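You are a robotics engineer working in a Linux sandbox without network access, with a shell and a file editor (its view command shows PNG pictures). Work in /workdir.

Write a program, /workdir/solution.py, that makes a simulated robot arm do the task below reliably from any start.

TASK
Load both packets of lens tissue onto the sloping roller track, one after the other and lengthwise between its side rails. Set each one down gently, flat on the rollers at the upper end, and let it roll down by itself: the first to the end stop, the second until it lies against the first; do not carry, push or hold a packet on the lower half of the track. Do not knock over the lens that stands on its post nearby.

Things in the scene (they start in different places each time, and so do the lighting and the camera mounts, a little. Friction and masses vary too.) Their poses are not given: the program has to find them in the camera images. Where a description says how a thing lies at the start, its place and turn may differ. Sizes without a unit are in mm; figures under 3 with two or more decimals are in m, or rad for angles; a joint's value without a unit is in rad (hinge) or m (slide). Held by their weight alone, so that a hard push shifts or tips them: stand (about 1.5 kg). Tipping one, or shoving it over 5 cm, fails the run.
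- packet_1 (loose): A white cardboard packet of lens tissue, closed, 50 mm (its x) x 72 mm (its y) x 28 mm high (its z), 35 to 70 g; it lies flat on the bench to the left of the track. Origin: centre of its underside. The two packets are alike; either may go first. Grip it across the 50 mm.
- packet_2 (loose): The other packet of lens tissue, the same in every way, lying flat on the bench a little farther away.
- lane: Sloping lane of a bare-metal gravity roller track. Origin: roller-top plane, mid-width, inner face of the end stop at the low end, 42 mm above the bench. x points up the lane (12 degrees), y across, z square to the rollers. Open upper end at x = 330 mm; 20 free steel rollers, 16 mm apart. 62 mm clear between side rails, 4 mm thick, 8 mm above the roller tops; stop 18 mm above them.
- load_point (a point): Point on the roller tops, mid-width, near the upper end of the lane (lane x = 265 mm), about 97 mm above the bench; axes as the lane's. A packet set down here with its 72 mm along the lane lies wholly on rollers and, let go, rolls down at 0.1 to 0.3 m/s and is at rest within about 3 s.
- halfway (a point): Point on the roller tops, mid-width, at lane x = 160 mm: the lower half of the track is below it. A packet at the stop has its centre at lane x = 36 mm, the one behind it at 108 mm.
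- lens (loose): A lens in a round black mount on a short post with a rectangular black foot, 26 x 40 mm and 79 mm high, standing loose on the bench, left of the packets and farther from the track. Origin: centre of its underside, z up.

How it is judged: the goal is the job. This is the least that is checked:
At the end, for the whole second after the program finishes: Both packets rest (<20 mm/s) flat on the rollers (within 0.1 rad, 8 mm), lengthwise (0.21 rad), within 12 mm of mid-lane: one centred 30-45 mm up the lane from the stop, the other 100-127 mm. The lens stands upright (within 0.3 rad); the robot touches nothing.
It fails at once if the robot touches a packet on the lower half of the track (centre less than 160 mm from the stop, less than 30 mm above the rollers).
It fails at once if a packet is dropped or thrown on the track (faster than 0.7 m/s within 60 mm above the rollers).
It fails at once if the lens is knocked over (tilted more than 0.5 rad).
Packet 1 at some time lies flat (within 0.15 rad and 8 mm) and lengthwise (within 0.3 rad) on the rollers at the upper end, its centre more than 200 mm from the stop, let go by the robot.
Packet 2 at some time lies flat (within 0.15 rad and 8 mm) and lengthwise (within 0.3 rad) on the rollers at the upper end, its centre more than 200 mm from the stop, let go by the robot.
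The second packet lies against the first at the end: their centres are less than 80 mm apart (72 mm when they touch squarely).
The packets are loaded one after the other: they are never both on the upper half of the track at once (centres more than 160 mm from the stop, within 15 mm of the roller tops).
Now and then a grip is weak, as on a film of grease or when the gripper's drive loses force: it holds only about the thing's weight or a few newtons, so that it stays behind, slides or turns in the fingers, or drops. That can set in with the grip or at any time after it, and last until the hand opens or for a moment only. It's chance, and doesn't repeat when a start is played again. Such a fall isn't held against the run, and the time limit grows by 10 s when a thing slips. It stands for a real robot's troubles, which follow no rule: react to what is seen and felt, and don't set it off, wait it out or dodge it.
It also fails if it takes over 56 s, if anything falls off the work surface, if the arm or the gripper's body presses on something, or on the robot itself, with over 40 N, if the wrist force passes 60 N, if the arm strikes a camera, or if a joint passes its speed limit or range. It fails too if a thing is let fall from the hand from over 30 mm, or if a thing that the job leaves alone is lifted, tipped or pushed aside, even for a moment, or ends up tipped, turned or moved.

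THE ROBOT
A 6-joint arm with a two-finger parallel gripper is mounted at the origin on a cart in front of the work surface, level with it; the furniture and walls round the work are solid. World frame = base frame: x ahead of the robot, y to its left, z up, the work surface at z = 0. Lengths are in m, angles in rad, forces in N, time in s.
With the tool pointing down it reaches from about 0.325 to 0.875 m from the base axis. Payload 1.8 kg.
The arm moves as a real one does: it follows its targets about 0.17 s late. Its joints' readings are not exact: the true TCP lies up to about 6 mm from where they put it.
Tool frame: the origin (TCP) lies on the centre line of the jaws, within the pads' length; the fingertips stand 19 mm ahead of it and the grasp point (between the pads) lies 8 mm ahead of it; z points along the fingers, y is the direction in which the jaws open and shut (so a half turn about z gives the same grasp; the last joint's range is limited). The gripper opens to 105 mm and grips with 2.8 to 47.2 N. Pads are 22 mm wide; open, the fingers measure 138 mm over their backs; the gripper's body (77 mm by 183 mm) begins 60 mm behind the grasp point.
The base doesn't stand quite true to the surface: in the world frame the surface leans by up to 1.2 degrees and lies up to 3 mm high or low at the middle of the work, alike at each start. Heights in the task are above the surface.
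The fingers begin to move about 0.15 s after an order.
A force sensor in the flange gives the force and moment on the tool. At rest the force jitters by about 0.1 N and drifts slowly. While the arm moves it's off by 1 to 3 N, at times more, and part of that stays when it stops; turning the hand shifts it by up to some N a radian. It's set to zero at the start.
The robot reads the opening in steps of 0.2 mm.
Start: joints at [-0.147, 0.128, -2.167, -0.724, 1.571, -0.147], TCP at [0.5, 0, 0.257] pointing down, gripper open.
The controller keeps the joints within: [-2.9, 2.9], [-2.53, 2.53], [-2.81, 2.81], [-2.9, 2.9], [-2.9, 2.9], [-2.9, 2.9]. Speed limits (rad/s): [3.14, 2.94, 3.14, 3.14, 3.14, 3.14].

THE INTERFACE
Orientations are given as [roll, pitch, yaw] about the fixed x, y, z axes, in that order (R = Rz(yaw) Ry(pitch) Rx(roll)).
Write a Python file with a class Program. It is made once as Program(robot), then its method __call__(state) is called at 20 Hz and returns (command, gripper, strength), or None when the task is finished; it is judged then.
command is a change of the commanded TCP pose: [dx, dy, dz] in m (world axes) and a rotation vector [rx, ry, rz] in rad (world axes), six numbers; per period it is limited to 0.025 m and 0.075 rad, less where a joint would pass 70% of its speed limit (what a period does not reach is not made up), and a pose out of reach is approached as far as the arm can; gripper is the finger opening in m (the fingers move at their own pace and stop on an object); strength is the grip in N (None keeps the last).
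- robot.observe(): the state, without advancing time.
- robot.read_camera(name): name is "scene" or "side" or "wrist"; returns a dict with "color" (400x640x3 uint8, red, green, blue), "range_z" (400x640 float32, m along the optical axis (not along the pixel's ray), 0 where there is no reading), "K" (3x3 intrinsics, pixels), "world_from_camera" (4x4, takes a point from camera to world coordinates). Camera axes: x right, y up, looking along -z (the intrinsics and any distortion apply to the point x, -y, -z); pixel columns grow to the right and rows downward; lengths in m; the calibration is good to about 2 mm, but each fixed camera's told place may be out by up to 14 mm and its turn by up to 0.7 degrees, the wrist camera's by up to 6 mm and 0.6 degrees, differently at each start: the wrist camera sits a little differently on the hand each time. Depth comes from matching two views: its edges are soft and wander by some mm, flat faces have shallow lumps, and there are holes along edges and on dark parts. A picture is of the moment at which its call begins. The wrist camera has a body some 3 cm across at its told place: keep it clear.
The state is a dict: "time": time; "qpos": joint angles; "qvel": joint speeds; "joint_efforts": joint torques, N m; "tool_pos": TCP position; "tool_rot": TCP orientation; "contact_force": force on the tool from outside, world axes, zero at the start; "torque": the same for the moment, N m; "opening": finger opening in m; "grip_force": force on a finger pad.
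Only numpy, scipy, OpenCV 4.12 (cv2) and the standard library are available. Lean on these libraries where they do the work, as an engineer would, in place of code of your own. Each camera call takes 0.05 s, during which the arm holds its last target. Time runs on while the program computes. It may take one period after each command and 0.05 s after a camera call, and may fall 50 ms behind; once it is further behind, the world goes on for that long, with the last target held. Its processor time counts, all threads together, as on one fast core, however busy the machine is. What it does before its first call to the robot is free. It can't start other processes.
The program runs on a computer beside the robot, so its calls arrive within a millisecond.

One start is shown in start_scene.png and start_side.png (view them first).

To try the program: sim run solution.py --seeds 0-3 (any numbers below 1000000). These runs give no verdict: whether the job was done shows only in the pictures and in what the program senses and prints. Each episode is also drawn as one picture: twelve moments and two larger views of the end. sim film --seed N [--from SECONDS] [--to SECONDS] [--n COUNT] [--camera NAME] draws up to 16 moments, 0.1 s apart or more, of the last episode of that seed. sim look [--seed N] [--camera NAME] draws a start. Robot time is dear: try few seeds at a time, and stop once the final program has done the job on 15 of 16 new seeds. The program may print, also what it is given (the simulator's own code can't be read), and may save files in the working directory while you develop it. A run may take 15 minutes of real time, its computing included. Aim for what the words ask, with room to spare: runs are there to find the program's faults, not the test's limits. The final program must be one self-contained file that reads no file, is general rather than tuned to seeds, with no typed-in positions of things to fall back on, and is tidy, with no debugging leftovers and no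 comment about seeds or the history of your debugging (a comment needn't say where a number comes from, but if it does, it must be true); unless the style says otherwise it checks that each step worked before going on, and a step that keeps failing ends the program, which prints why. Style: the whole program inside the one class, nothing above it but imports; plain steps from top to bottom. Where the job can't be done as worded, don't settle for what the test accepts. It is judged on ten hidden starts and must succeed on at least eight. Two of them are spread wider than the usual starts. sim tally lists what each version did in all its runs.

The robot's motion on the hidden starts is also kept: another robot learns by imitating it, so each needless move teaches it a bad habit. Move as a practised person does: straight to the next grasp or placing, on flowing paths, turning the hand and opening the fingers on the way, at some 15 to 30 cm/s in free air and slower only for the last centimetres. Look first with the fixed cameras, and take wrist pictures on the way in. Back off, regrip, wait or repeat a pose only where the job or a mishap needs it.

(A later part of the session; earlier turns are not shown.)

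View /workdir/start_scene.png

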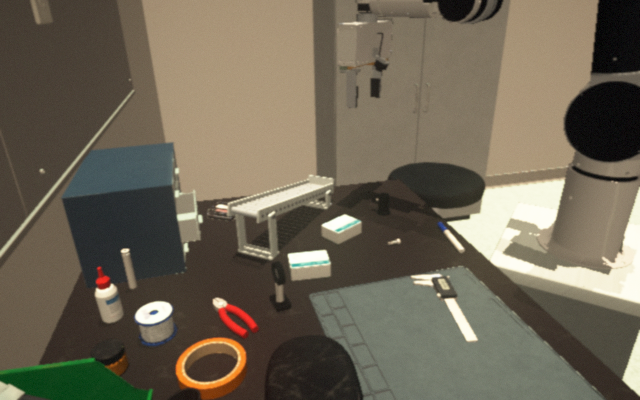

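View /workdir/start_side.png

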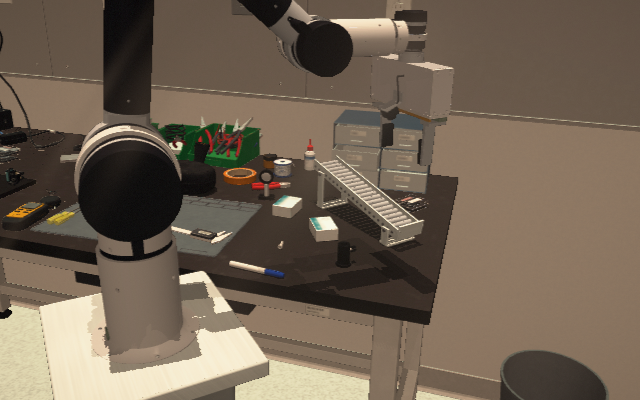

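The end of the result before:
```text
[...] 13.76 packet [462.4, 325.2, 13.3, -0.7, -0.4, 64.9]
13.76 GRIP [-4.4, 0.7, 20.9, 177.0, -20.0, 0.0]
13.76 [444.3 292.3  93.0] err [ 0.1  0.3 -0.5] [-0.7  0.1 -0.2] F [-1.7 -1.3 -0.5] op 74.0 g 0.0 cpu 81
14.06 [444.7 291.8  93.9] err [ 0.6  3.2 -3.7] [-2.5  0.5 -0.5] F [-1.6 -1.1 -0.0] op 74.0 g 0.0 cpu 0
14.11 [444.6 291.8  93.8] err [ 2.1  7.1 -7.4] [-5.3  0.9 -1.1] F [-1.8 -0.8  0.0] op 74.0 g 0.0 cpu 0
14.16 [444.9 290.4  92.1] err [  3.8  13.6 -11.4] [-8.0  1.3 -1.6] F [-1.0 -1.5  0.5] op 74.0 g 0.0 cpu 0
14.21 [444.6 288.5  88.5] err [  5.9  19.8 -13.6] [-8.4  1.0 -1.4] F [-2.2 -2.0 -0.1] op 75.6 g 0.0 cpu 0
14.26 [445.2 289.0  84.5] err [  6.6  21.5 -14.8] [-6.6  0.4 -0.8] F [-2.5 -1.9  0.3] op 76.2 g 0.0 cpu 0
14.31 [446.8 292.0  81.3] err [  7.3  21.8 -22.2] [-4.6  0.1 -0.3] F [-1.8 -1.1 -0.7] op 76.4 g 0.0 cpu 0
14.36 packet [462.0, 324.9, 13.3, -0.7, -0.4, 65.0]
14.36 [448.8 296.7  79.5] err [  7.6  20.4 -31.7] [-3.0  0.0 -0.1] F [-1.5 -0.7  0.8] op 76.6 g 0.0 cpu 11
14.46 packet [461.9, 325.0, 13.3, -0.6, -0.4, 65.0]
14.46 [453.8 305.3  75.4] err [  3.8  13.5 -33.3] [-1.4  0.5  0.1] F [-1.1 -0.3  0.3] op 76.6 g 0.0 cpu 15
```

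```bash
cd /workdir && awk 'length>120{print NR}' solution.py; md5sum solution.py; sim run solution.py --seeds 100-103
```

```text
bc4d250484bb689e025d69229d1d1383  solution.py
seed 100: ran (12.21 s, 0.11 s of it while the program computed)
  peaks (forces smoothed over 0.04 s; joint_speed as a share of its limit): {'wrist_N': 3.81, 'joint_speed': 0.45}
  printed:
    Both packets lie at the stop.
seed 101: ran (12.12 s, 0.12 s of it while the program computed)
  peaks (forces smoothed over 0.04 s; joint_speed as a share of its limit): {'wrist_N': 4.04, 'joint_speed': 0.46}
  printed:
    Both packets lie at the stop.
seed 102: ran (12.07 s, 0.12 s of it while the program computed)
  peaks (forces smoothed over 0.04 s; joint_speed as a share of its limit): {'wrist_N': 4.13, 'joint_speed': 0.45}
  printed:
    Both packets lie at the stop.
seed 103: ran (12.04 s, 0.14 s of it while the program computed)
  peaks (forces smoothed over 0.04 s; joint_speed as a share of its limit): {'wrist_N': 6.0, 'joint_speed': 0.45}
  printed:
    Both packets lie at the stop.
seed 100 drawn, picture: /workdir/pics/film_40_100.png
seed 101 drawn, picture: /workdir/pics/film_40_101.png
seed 102 drawn, picture: /workdir/pics/film_40_102.png
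seed 103 drawn, picture: /workdir/pics/film_40_103.png
4 run
```

```bash
cd /workdir && cat > dev/ends.py <<'E'
import sys,glob,cv2,numpy as np
ims=[]
for s in sys.argv[1:]:
    f=sorted(glob.glob(f'pics/film_*_{s}.png'),key=lambda f:int(f.split('_')[1]))[-1]
    im=cv2.imread(f)[675:,600:][130:340,220:500]
    im=cv2.resize(im,None,fx=2.2,fy=2.2,interpolation=cv2.INTER_CUBIC);cv2.putText(im,s,(8,24),0,.8,(0,255,255),2);ims.append(im)
while len(ims)%2: ims.append(0*ims[0])
cv2.imwrite('pics/ends.png',np.vstack([np.hstack(ims[i:i+2]) for i in range(0,len(ims),2)]))
E
python dev/ends.py 100 101 102 103
```

View /workdir/pics/ends.png

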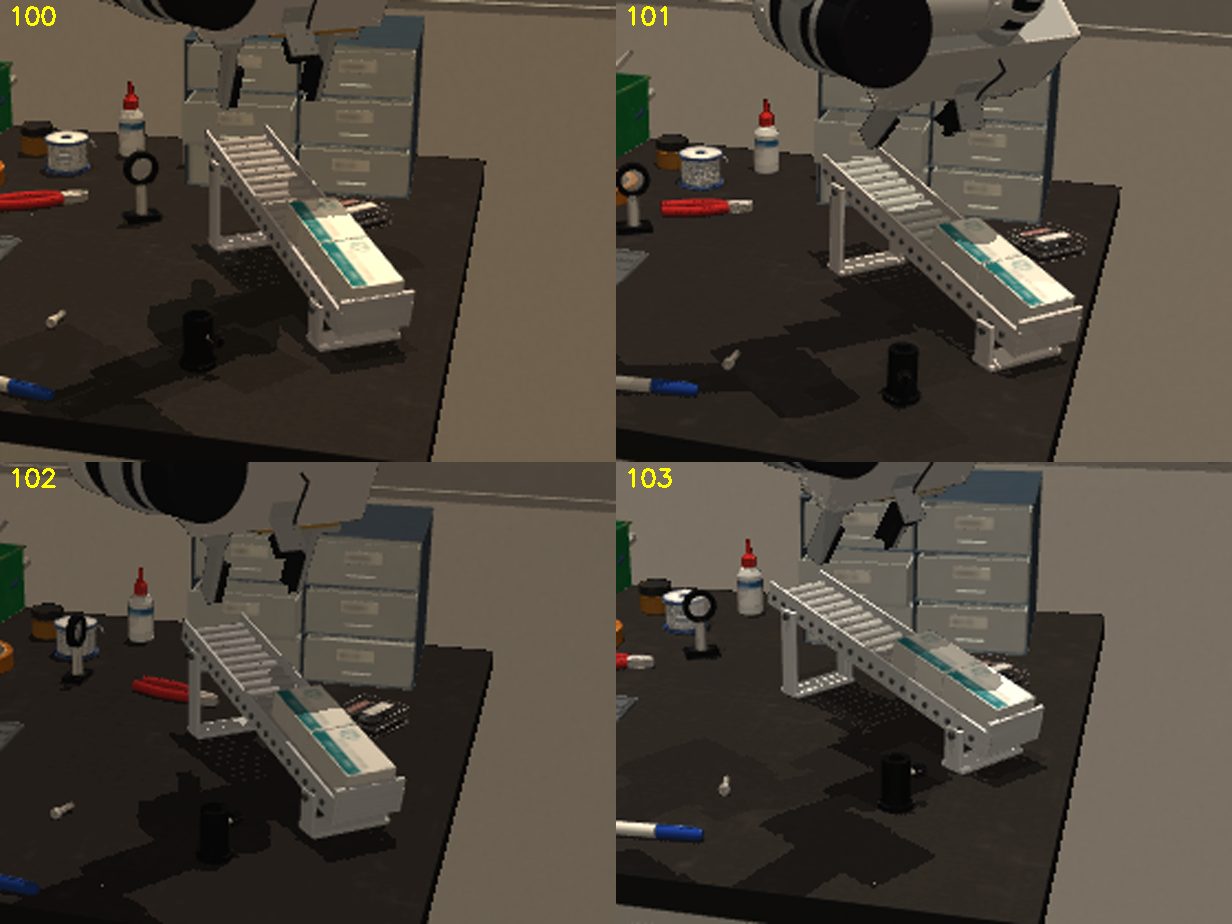

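```bash
cd /workdir && sim run solution.py --seeds 104-107 && python dev/ends.py 104 105 106 107
```

View /workdir/pics/ends.png

```text
seed 104: ran (11.96 s, 0.11 s of it while the program computed)
  peaks (forces smoothed over 0.04 s; joint_speed as a share of its limit): {'wrist_N': 6.24, 'joint_speed': 0.41}
  printed:
    Both packets lie at the stop.
seed 105: ran (14.62 s, 0.12 s of it while the program computed)
  peaks (forces smoothed over 0.04 s; joint_speed as a share of its limit): {'wrist_N': 6.89, 'joint_speed': 0.45}
  printed:
    Looking again, because the packet slides in the fingers.
    Both packets lie at the stop.
seed 106: ran (12.26 s, 0.11 s of it while the program computed)
  peaks (forces smoothed over 0.04 s; joint_speed as a share of its limit): {'wrist_N': 7.37, 'joint_speed': 0.45}
  printed:
    Both packets lie at the stop.
seed 107: ran (12.07 s, 0.12 s of it while the program computed)
  peaks (forces smoothed over 0.04 s; joint_speed as a share of its limit): {'wrist_N': 6.47, 'joint_speed': 0.45}
  printed:
    Both packets lie at the stop.
seed 104 drawn, picture: /workdir/pics/film_44_104.png
seed 105 drawn, picture: /workdir/pics/film_44_105.png
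seed 106 drawn, picture: /workdir/pics/film_44_106.png
seed 107 drawn, picture: /workdir/pics/film_44_107.png
4 run
```

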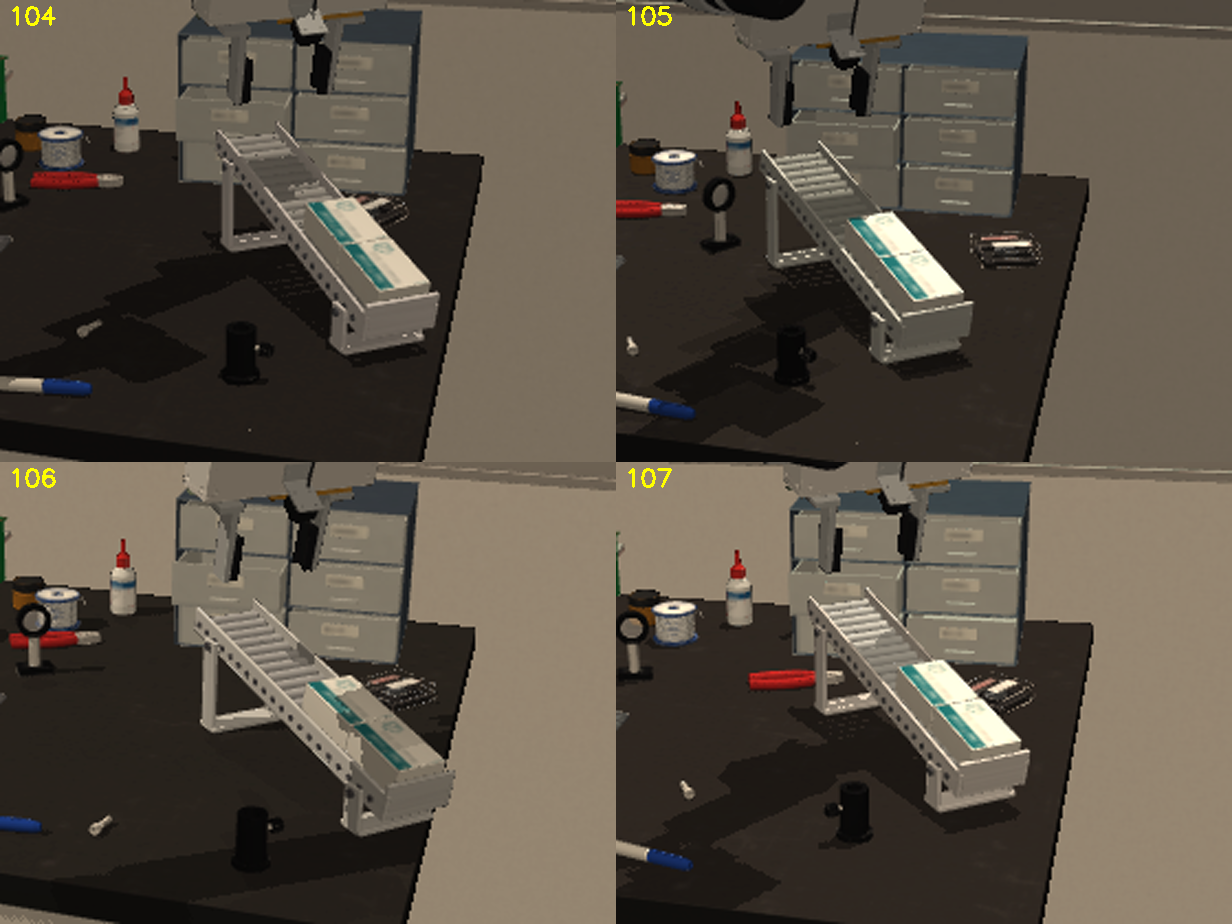

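View /workdir/pics/film_44_105.png

```bash
cd /workdir && sim run solution.py --seeds 108-111 && python dev/ends.py 108 109 110 111
```

View /workdir/pics/ends.png

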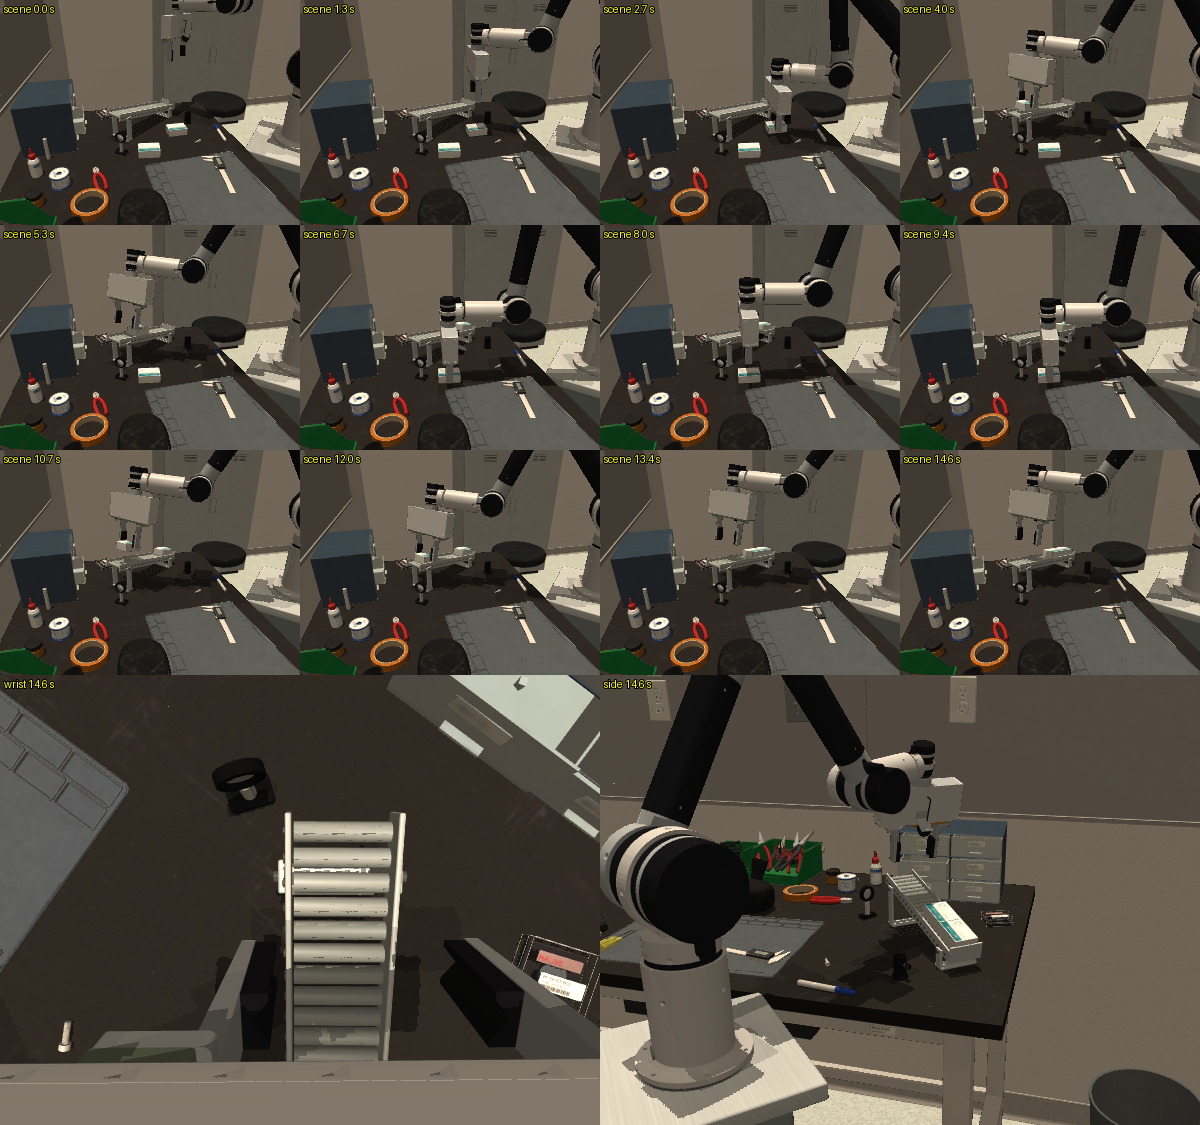

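```text
seed 108: ran (11.91 s, 0.11 s of it while the program computed)
  peaks (forces smoothed over 0.04 s; joint_speed as a share of its limit): {'wrist_N': 5.71, 'joint_speed': 0.39}
  printed:
    Both packets lie at the stop.
seed 109: ran (12.05 s, 0.1 s of it while the program computed)
  peaks (forces smoothed over 0.04 s; joint_speed as a share of its limit): {'wrist_N': 5.49, 'joint_speed': 0.41}
  printed:
    Both packets lie at the stop.
seed 110: ran (11.76 s, 0.11 s of it while the program computed)
  peaks (forces smoothed over 0.04 s; joint_speed as a share of its limit): {'wrist_N': 7.25, 'joint_speed': 0.46}
  printed:
    Both packets lie at the stop.
seed 111: ran (11.99 s, 0.09 s of it while the program computed)
  peaks (forces smoothed over 0.04 s; joint_speed as a share of its limit): {'wrist_N': 7.16, 'joint_speed': 0.43}
  printed:
    Both packets lie at the stop.
seed 108 drawn, picture: /workdir/pics/film_48_108.png
seed 109 drawn, picture: /workdir/pics/film_48_109.png
seed 110 drawn, picture: /workdir/pics/film_48_110.png
seed 111 drawn, picture: /workdir/pics/film_48_111.png
4 run
```

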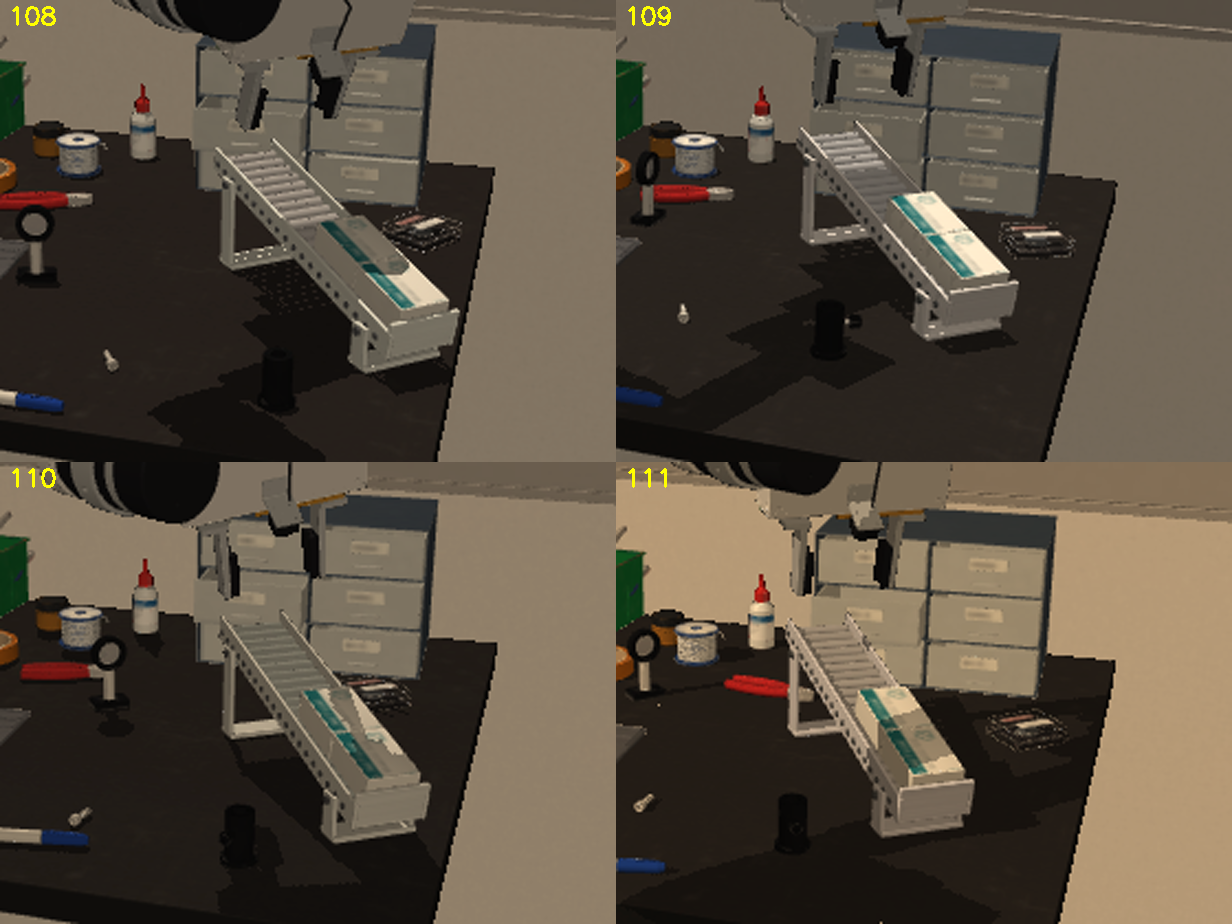

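```bash
cd /workdir && sim run solution.py --seeds 112-115 && python dev/ends.py 112 113 114 115; sim tally | tail -4; md5sum solution.py
```

View /workdir/pics/ends.png

```text
seed 112: ran (15.32 s, 0.12 s of it while the program computed)
  peaks (forces smoothed over 0.04 s; joint_speed as a share of its limit): {'wrist_N': 5.85, 'joint_speed': 0.42}
  printed:
    Looking again, because the packet slides in the fingers.
    Both packets lie at the stop.
seed 113: ran (12.26 s, 0.11 s of it while the program computed)
  peaks (forces smoothed over 0.04 s; joint_speed as a share of its limit): {'wrist_N': 4.62, 'joint_speed': 0.41}
  printed:
    Both packets lie at the stop.
seed 114: ran (17.16 s, 0.11 s of it while the program computed)
  peaks (forces smoothed over 0.04 s; joint_speed as a share of its limit): {'wrist_N': 9.07, 'joint_speed': 0.45}
  printed:
    Looking again, because the packet slides in the fingers.
    Both packets lie at the stop.
seed 115: ran (12.16 s, 0.11 s of it while the program computed)
  peaks (forces smoothed over 0.04 s; joint_speed as a share of its limit): {'wrist_N': 8.46, 'joint_speed': 0.44}
  printed:
    Both packets lie at the stop.
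seed 112 drawn, picture: /workdir/pics/film_52_112.png
seed 113 drawn, picture: /workdir/pics/film_52_113.png
seed 114 drawn, picture: /workdir/pics/film_52_114.png
seed 115 drawn, picture: /workdir/pics/film_52_115.png
4 run
version 11, dev/logged.py: 8 runs, on seeds 20-27; peak wrist force 10 N, highest fall 0 mm, largest shift of a thing to be left alone 0 mm
version 12, dev/logged.py: 1 runs, on seeds 16; peak wrist force 9 N, highest fall 0 mm, largest shift of a thing to be left alone 0 mm
version 13, dev/logged.py: 1 runs, on seeds 17; peak wrist force 7 N, highest fall 0 mm, largest shift of a thing to be left alone 0 mm
version 14, solution.py as it stands: 16 runs, on seeds 100-115; peak wrist force 9 N, highest fall 0 mm, largest shift of a thing to be left alone 0 mm
bc4d250484bb689e025d69229d1d1383  solution.py
```

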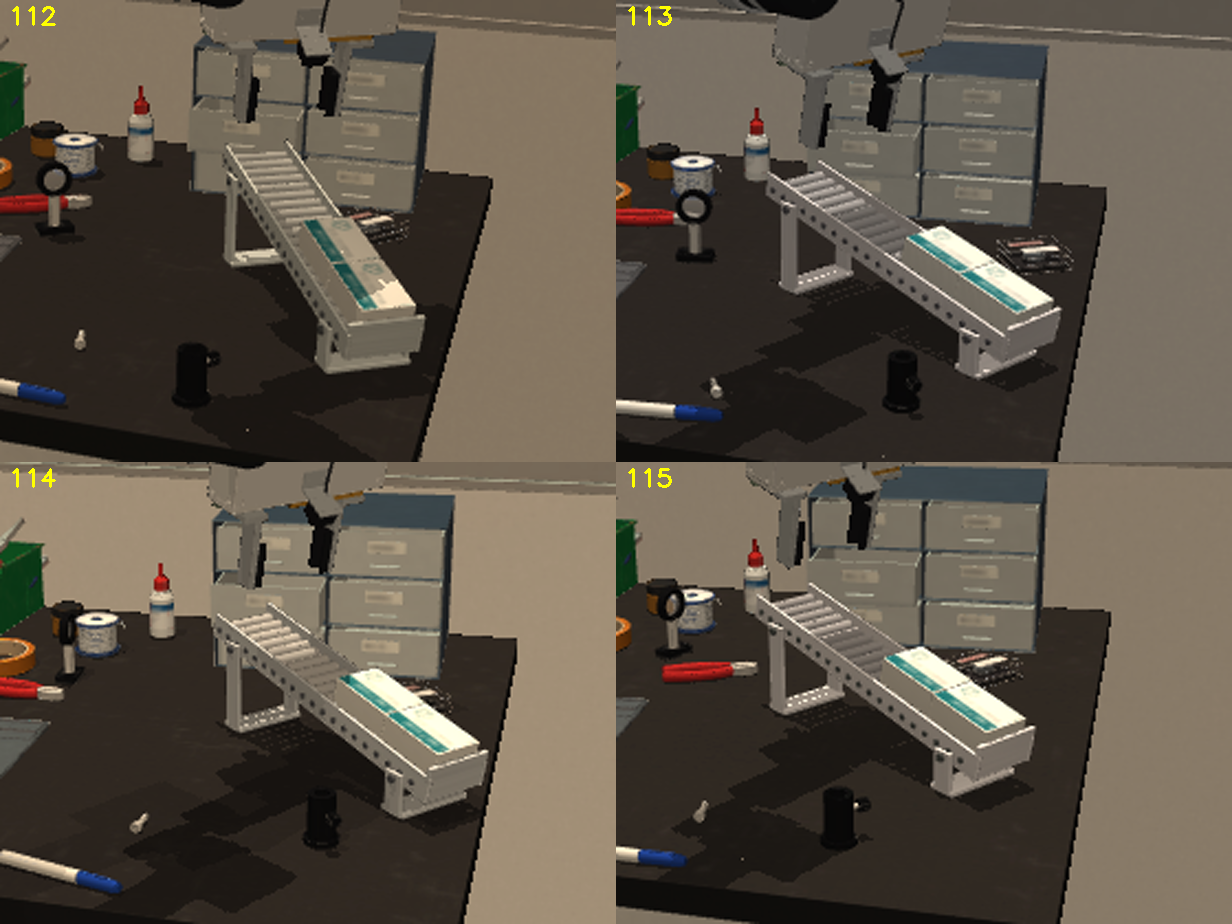

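```bash
cd /workdir && sim film --seed 112 --from 1.8 --to 10.8 --n 16 --camera wrist; sim film --seed 114 --from 1.8 --to 10.8 --n 16 --camera wrist
```

```text
picture: /workdir/pics/part_4_112.png
picture: /workdir/pics/part_5_114.png
```

View /workdir/pics/part_4_112.png

View /workdir/pics/part_5_114.png

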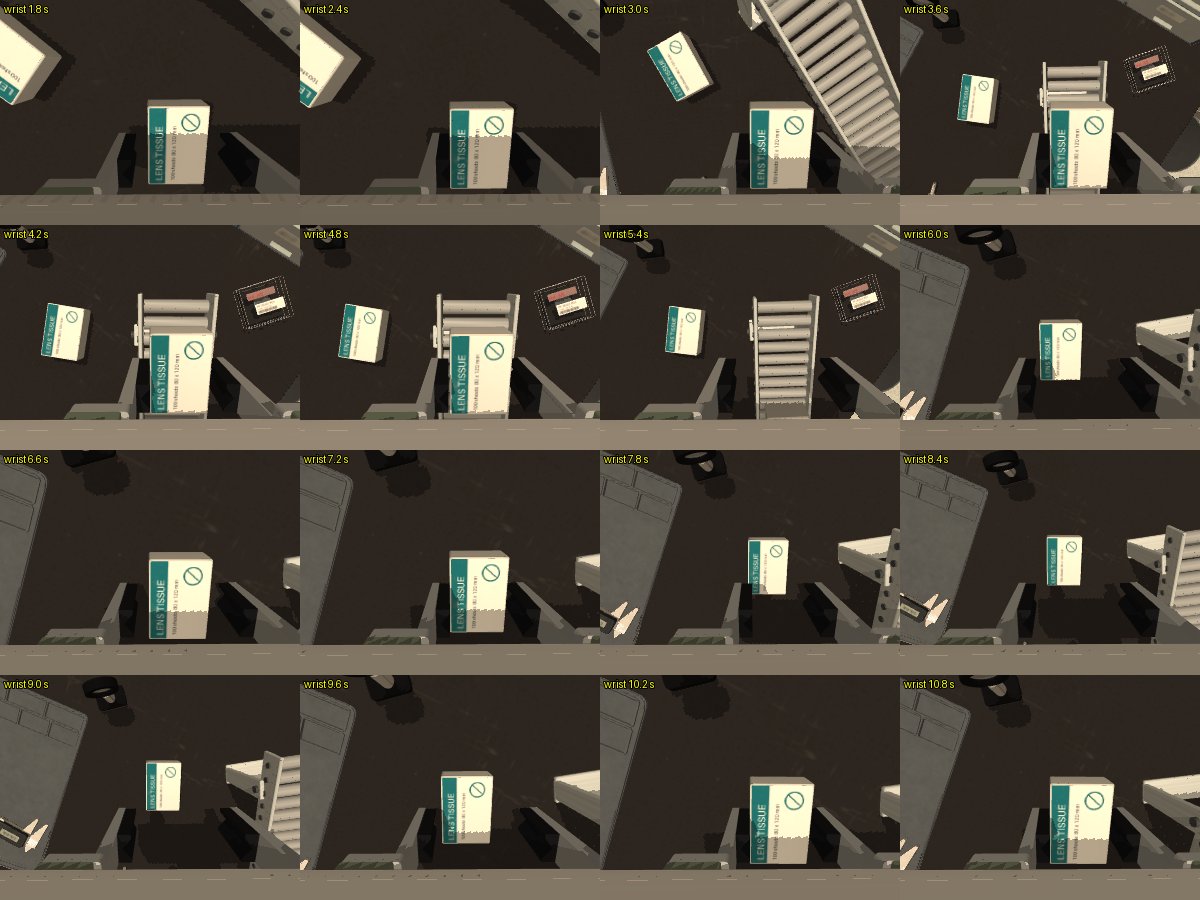

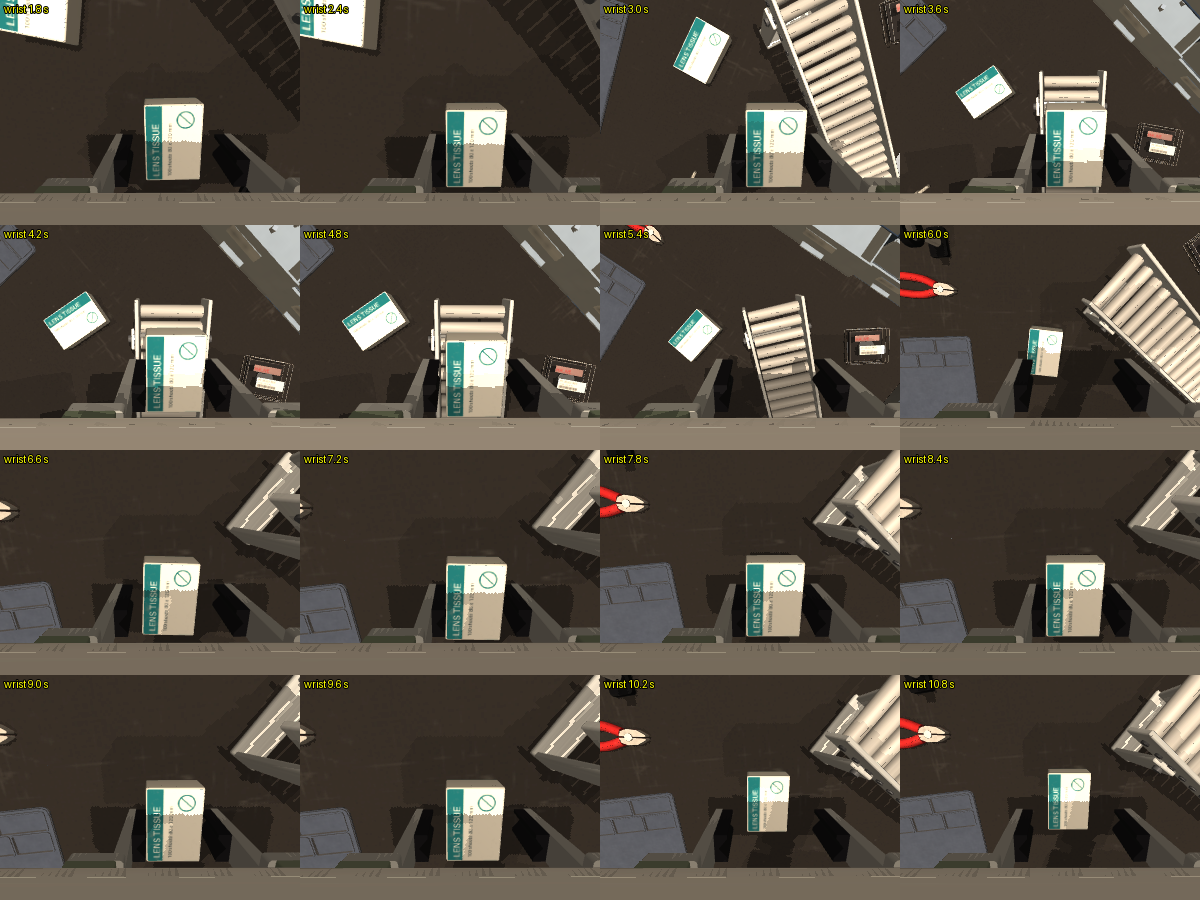

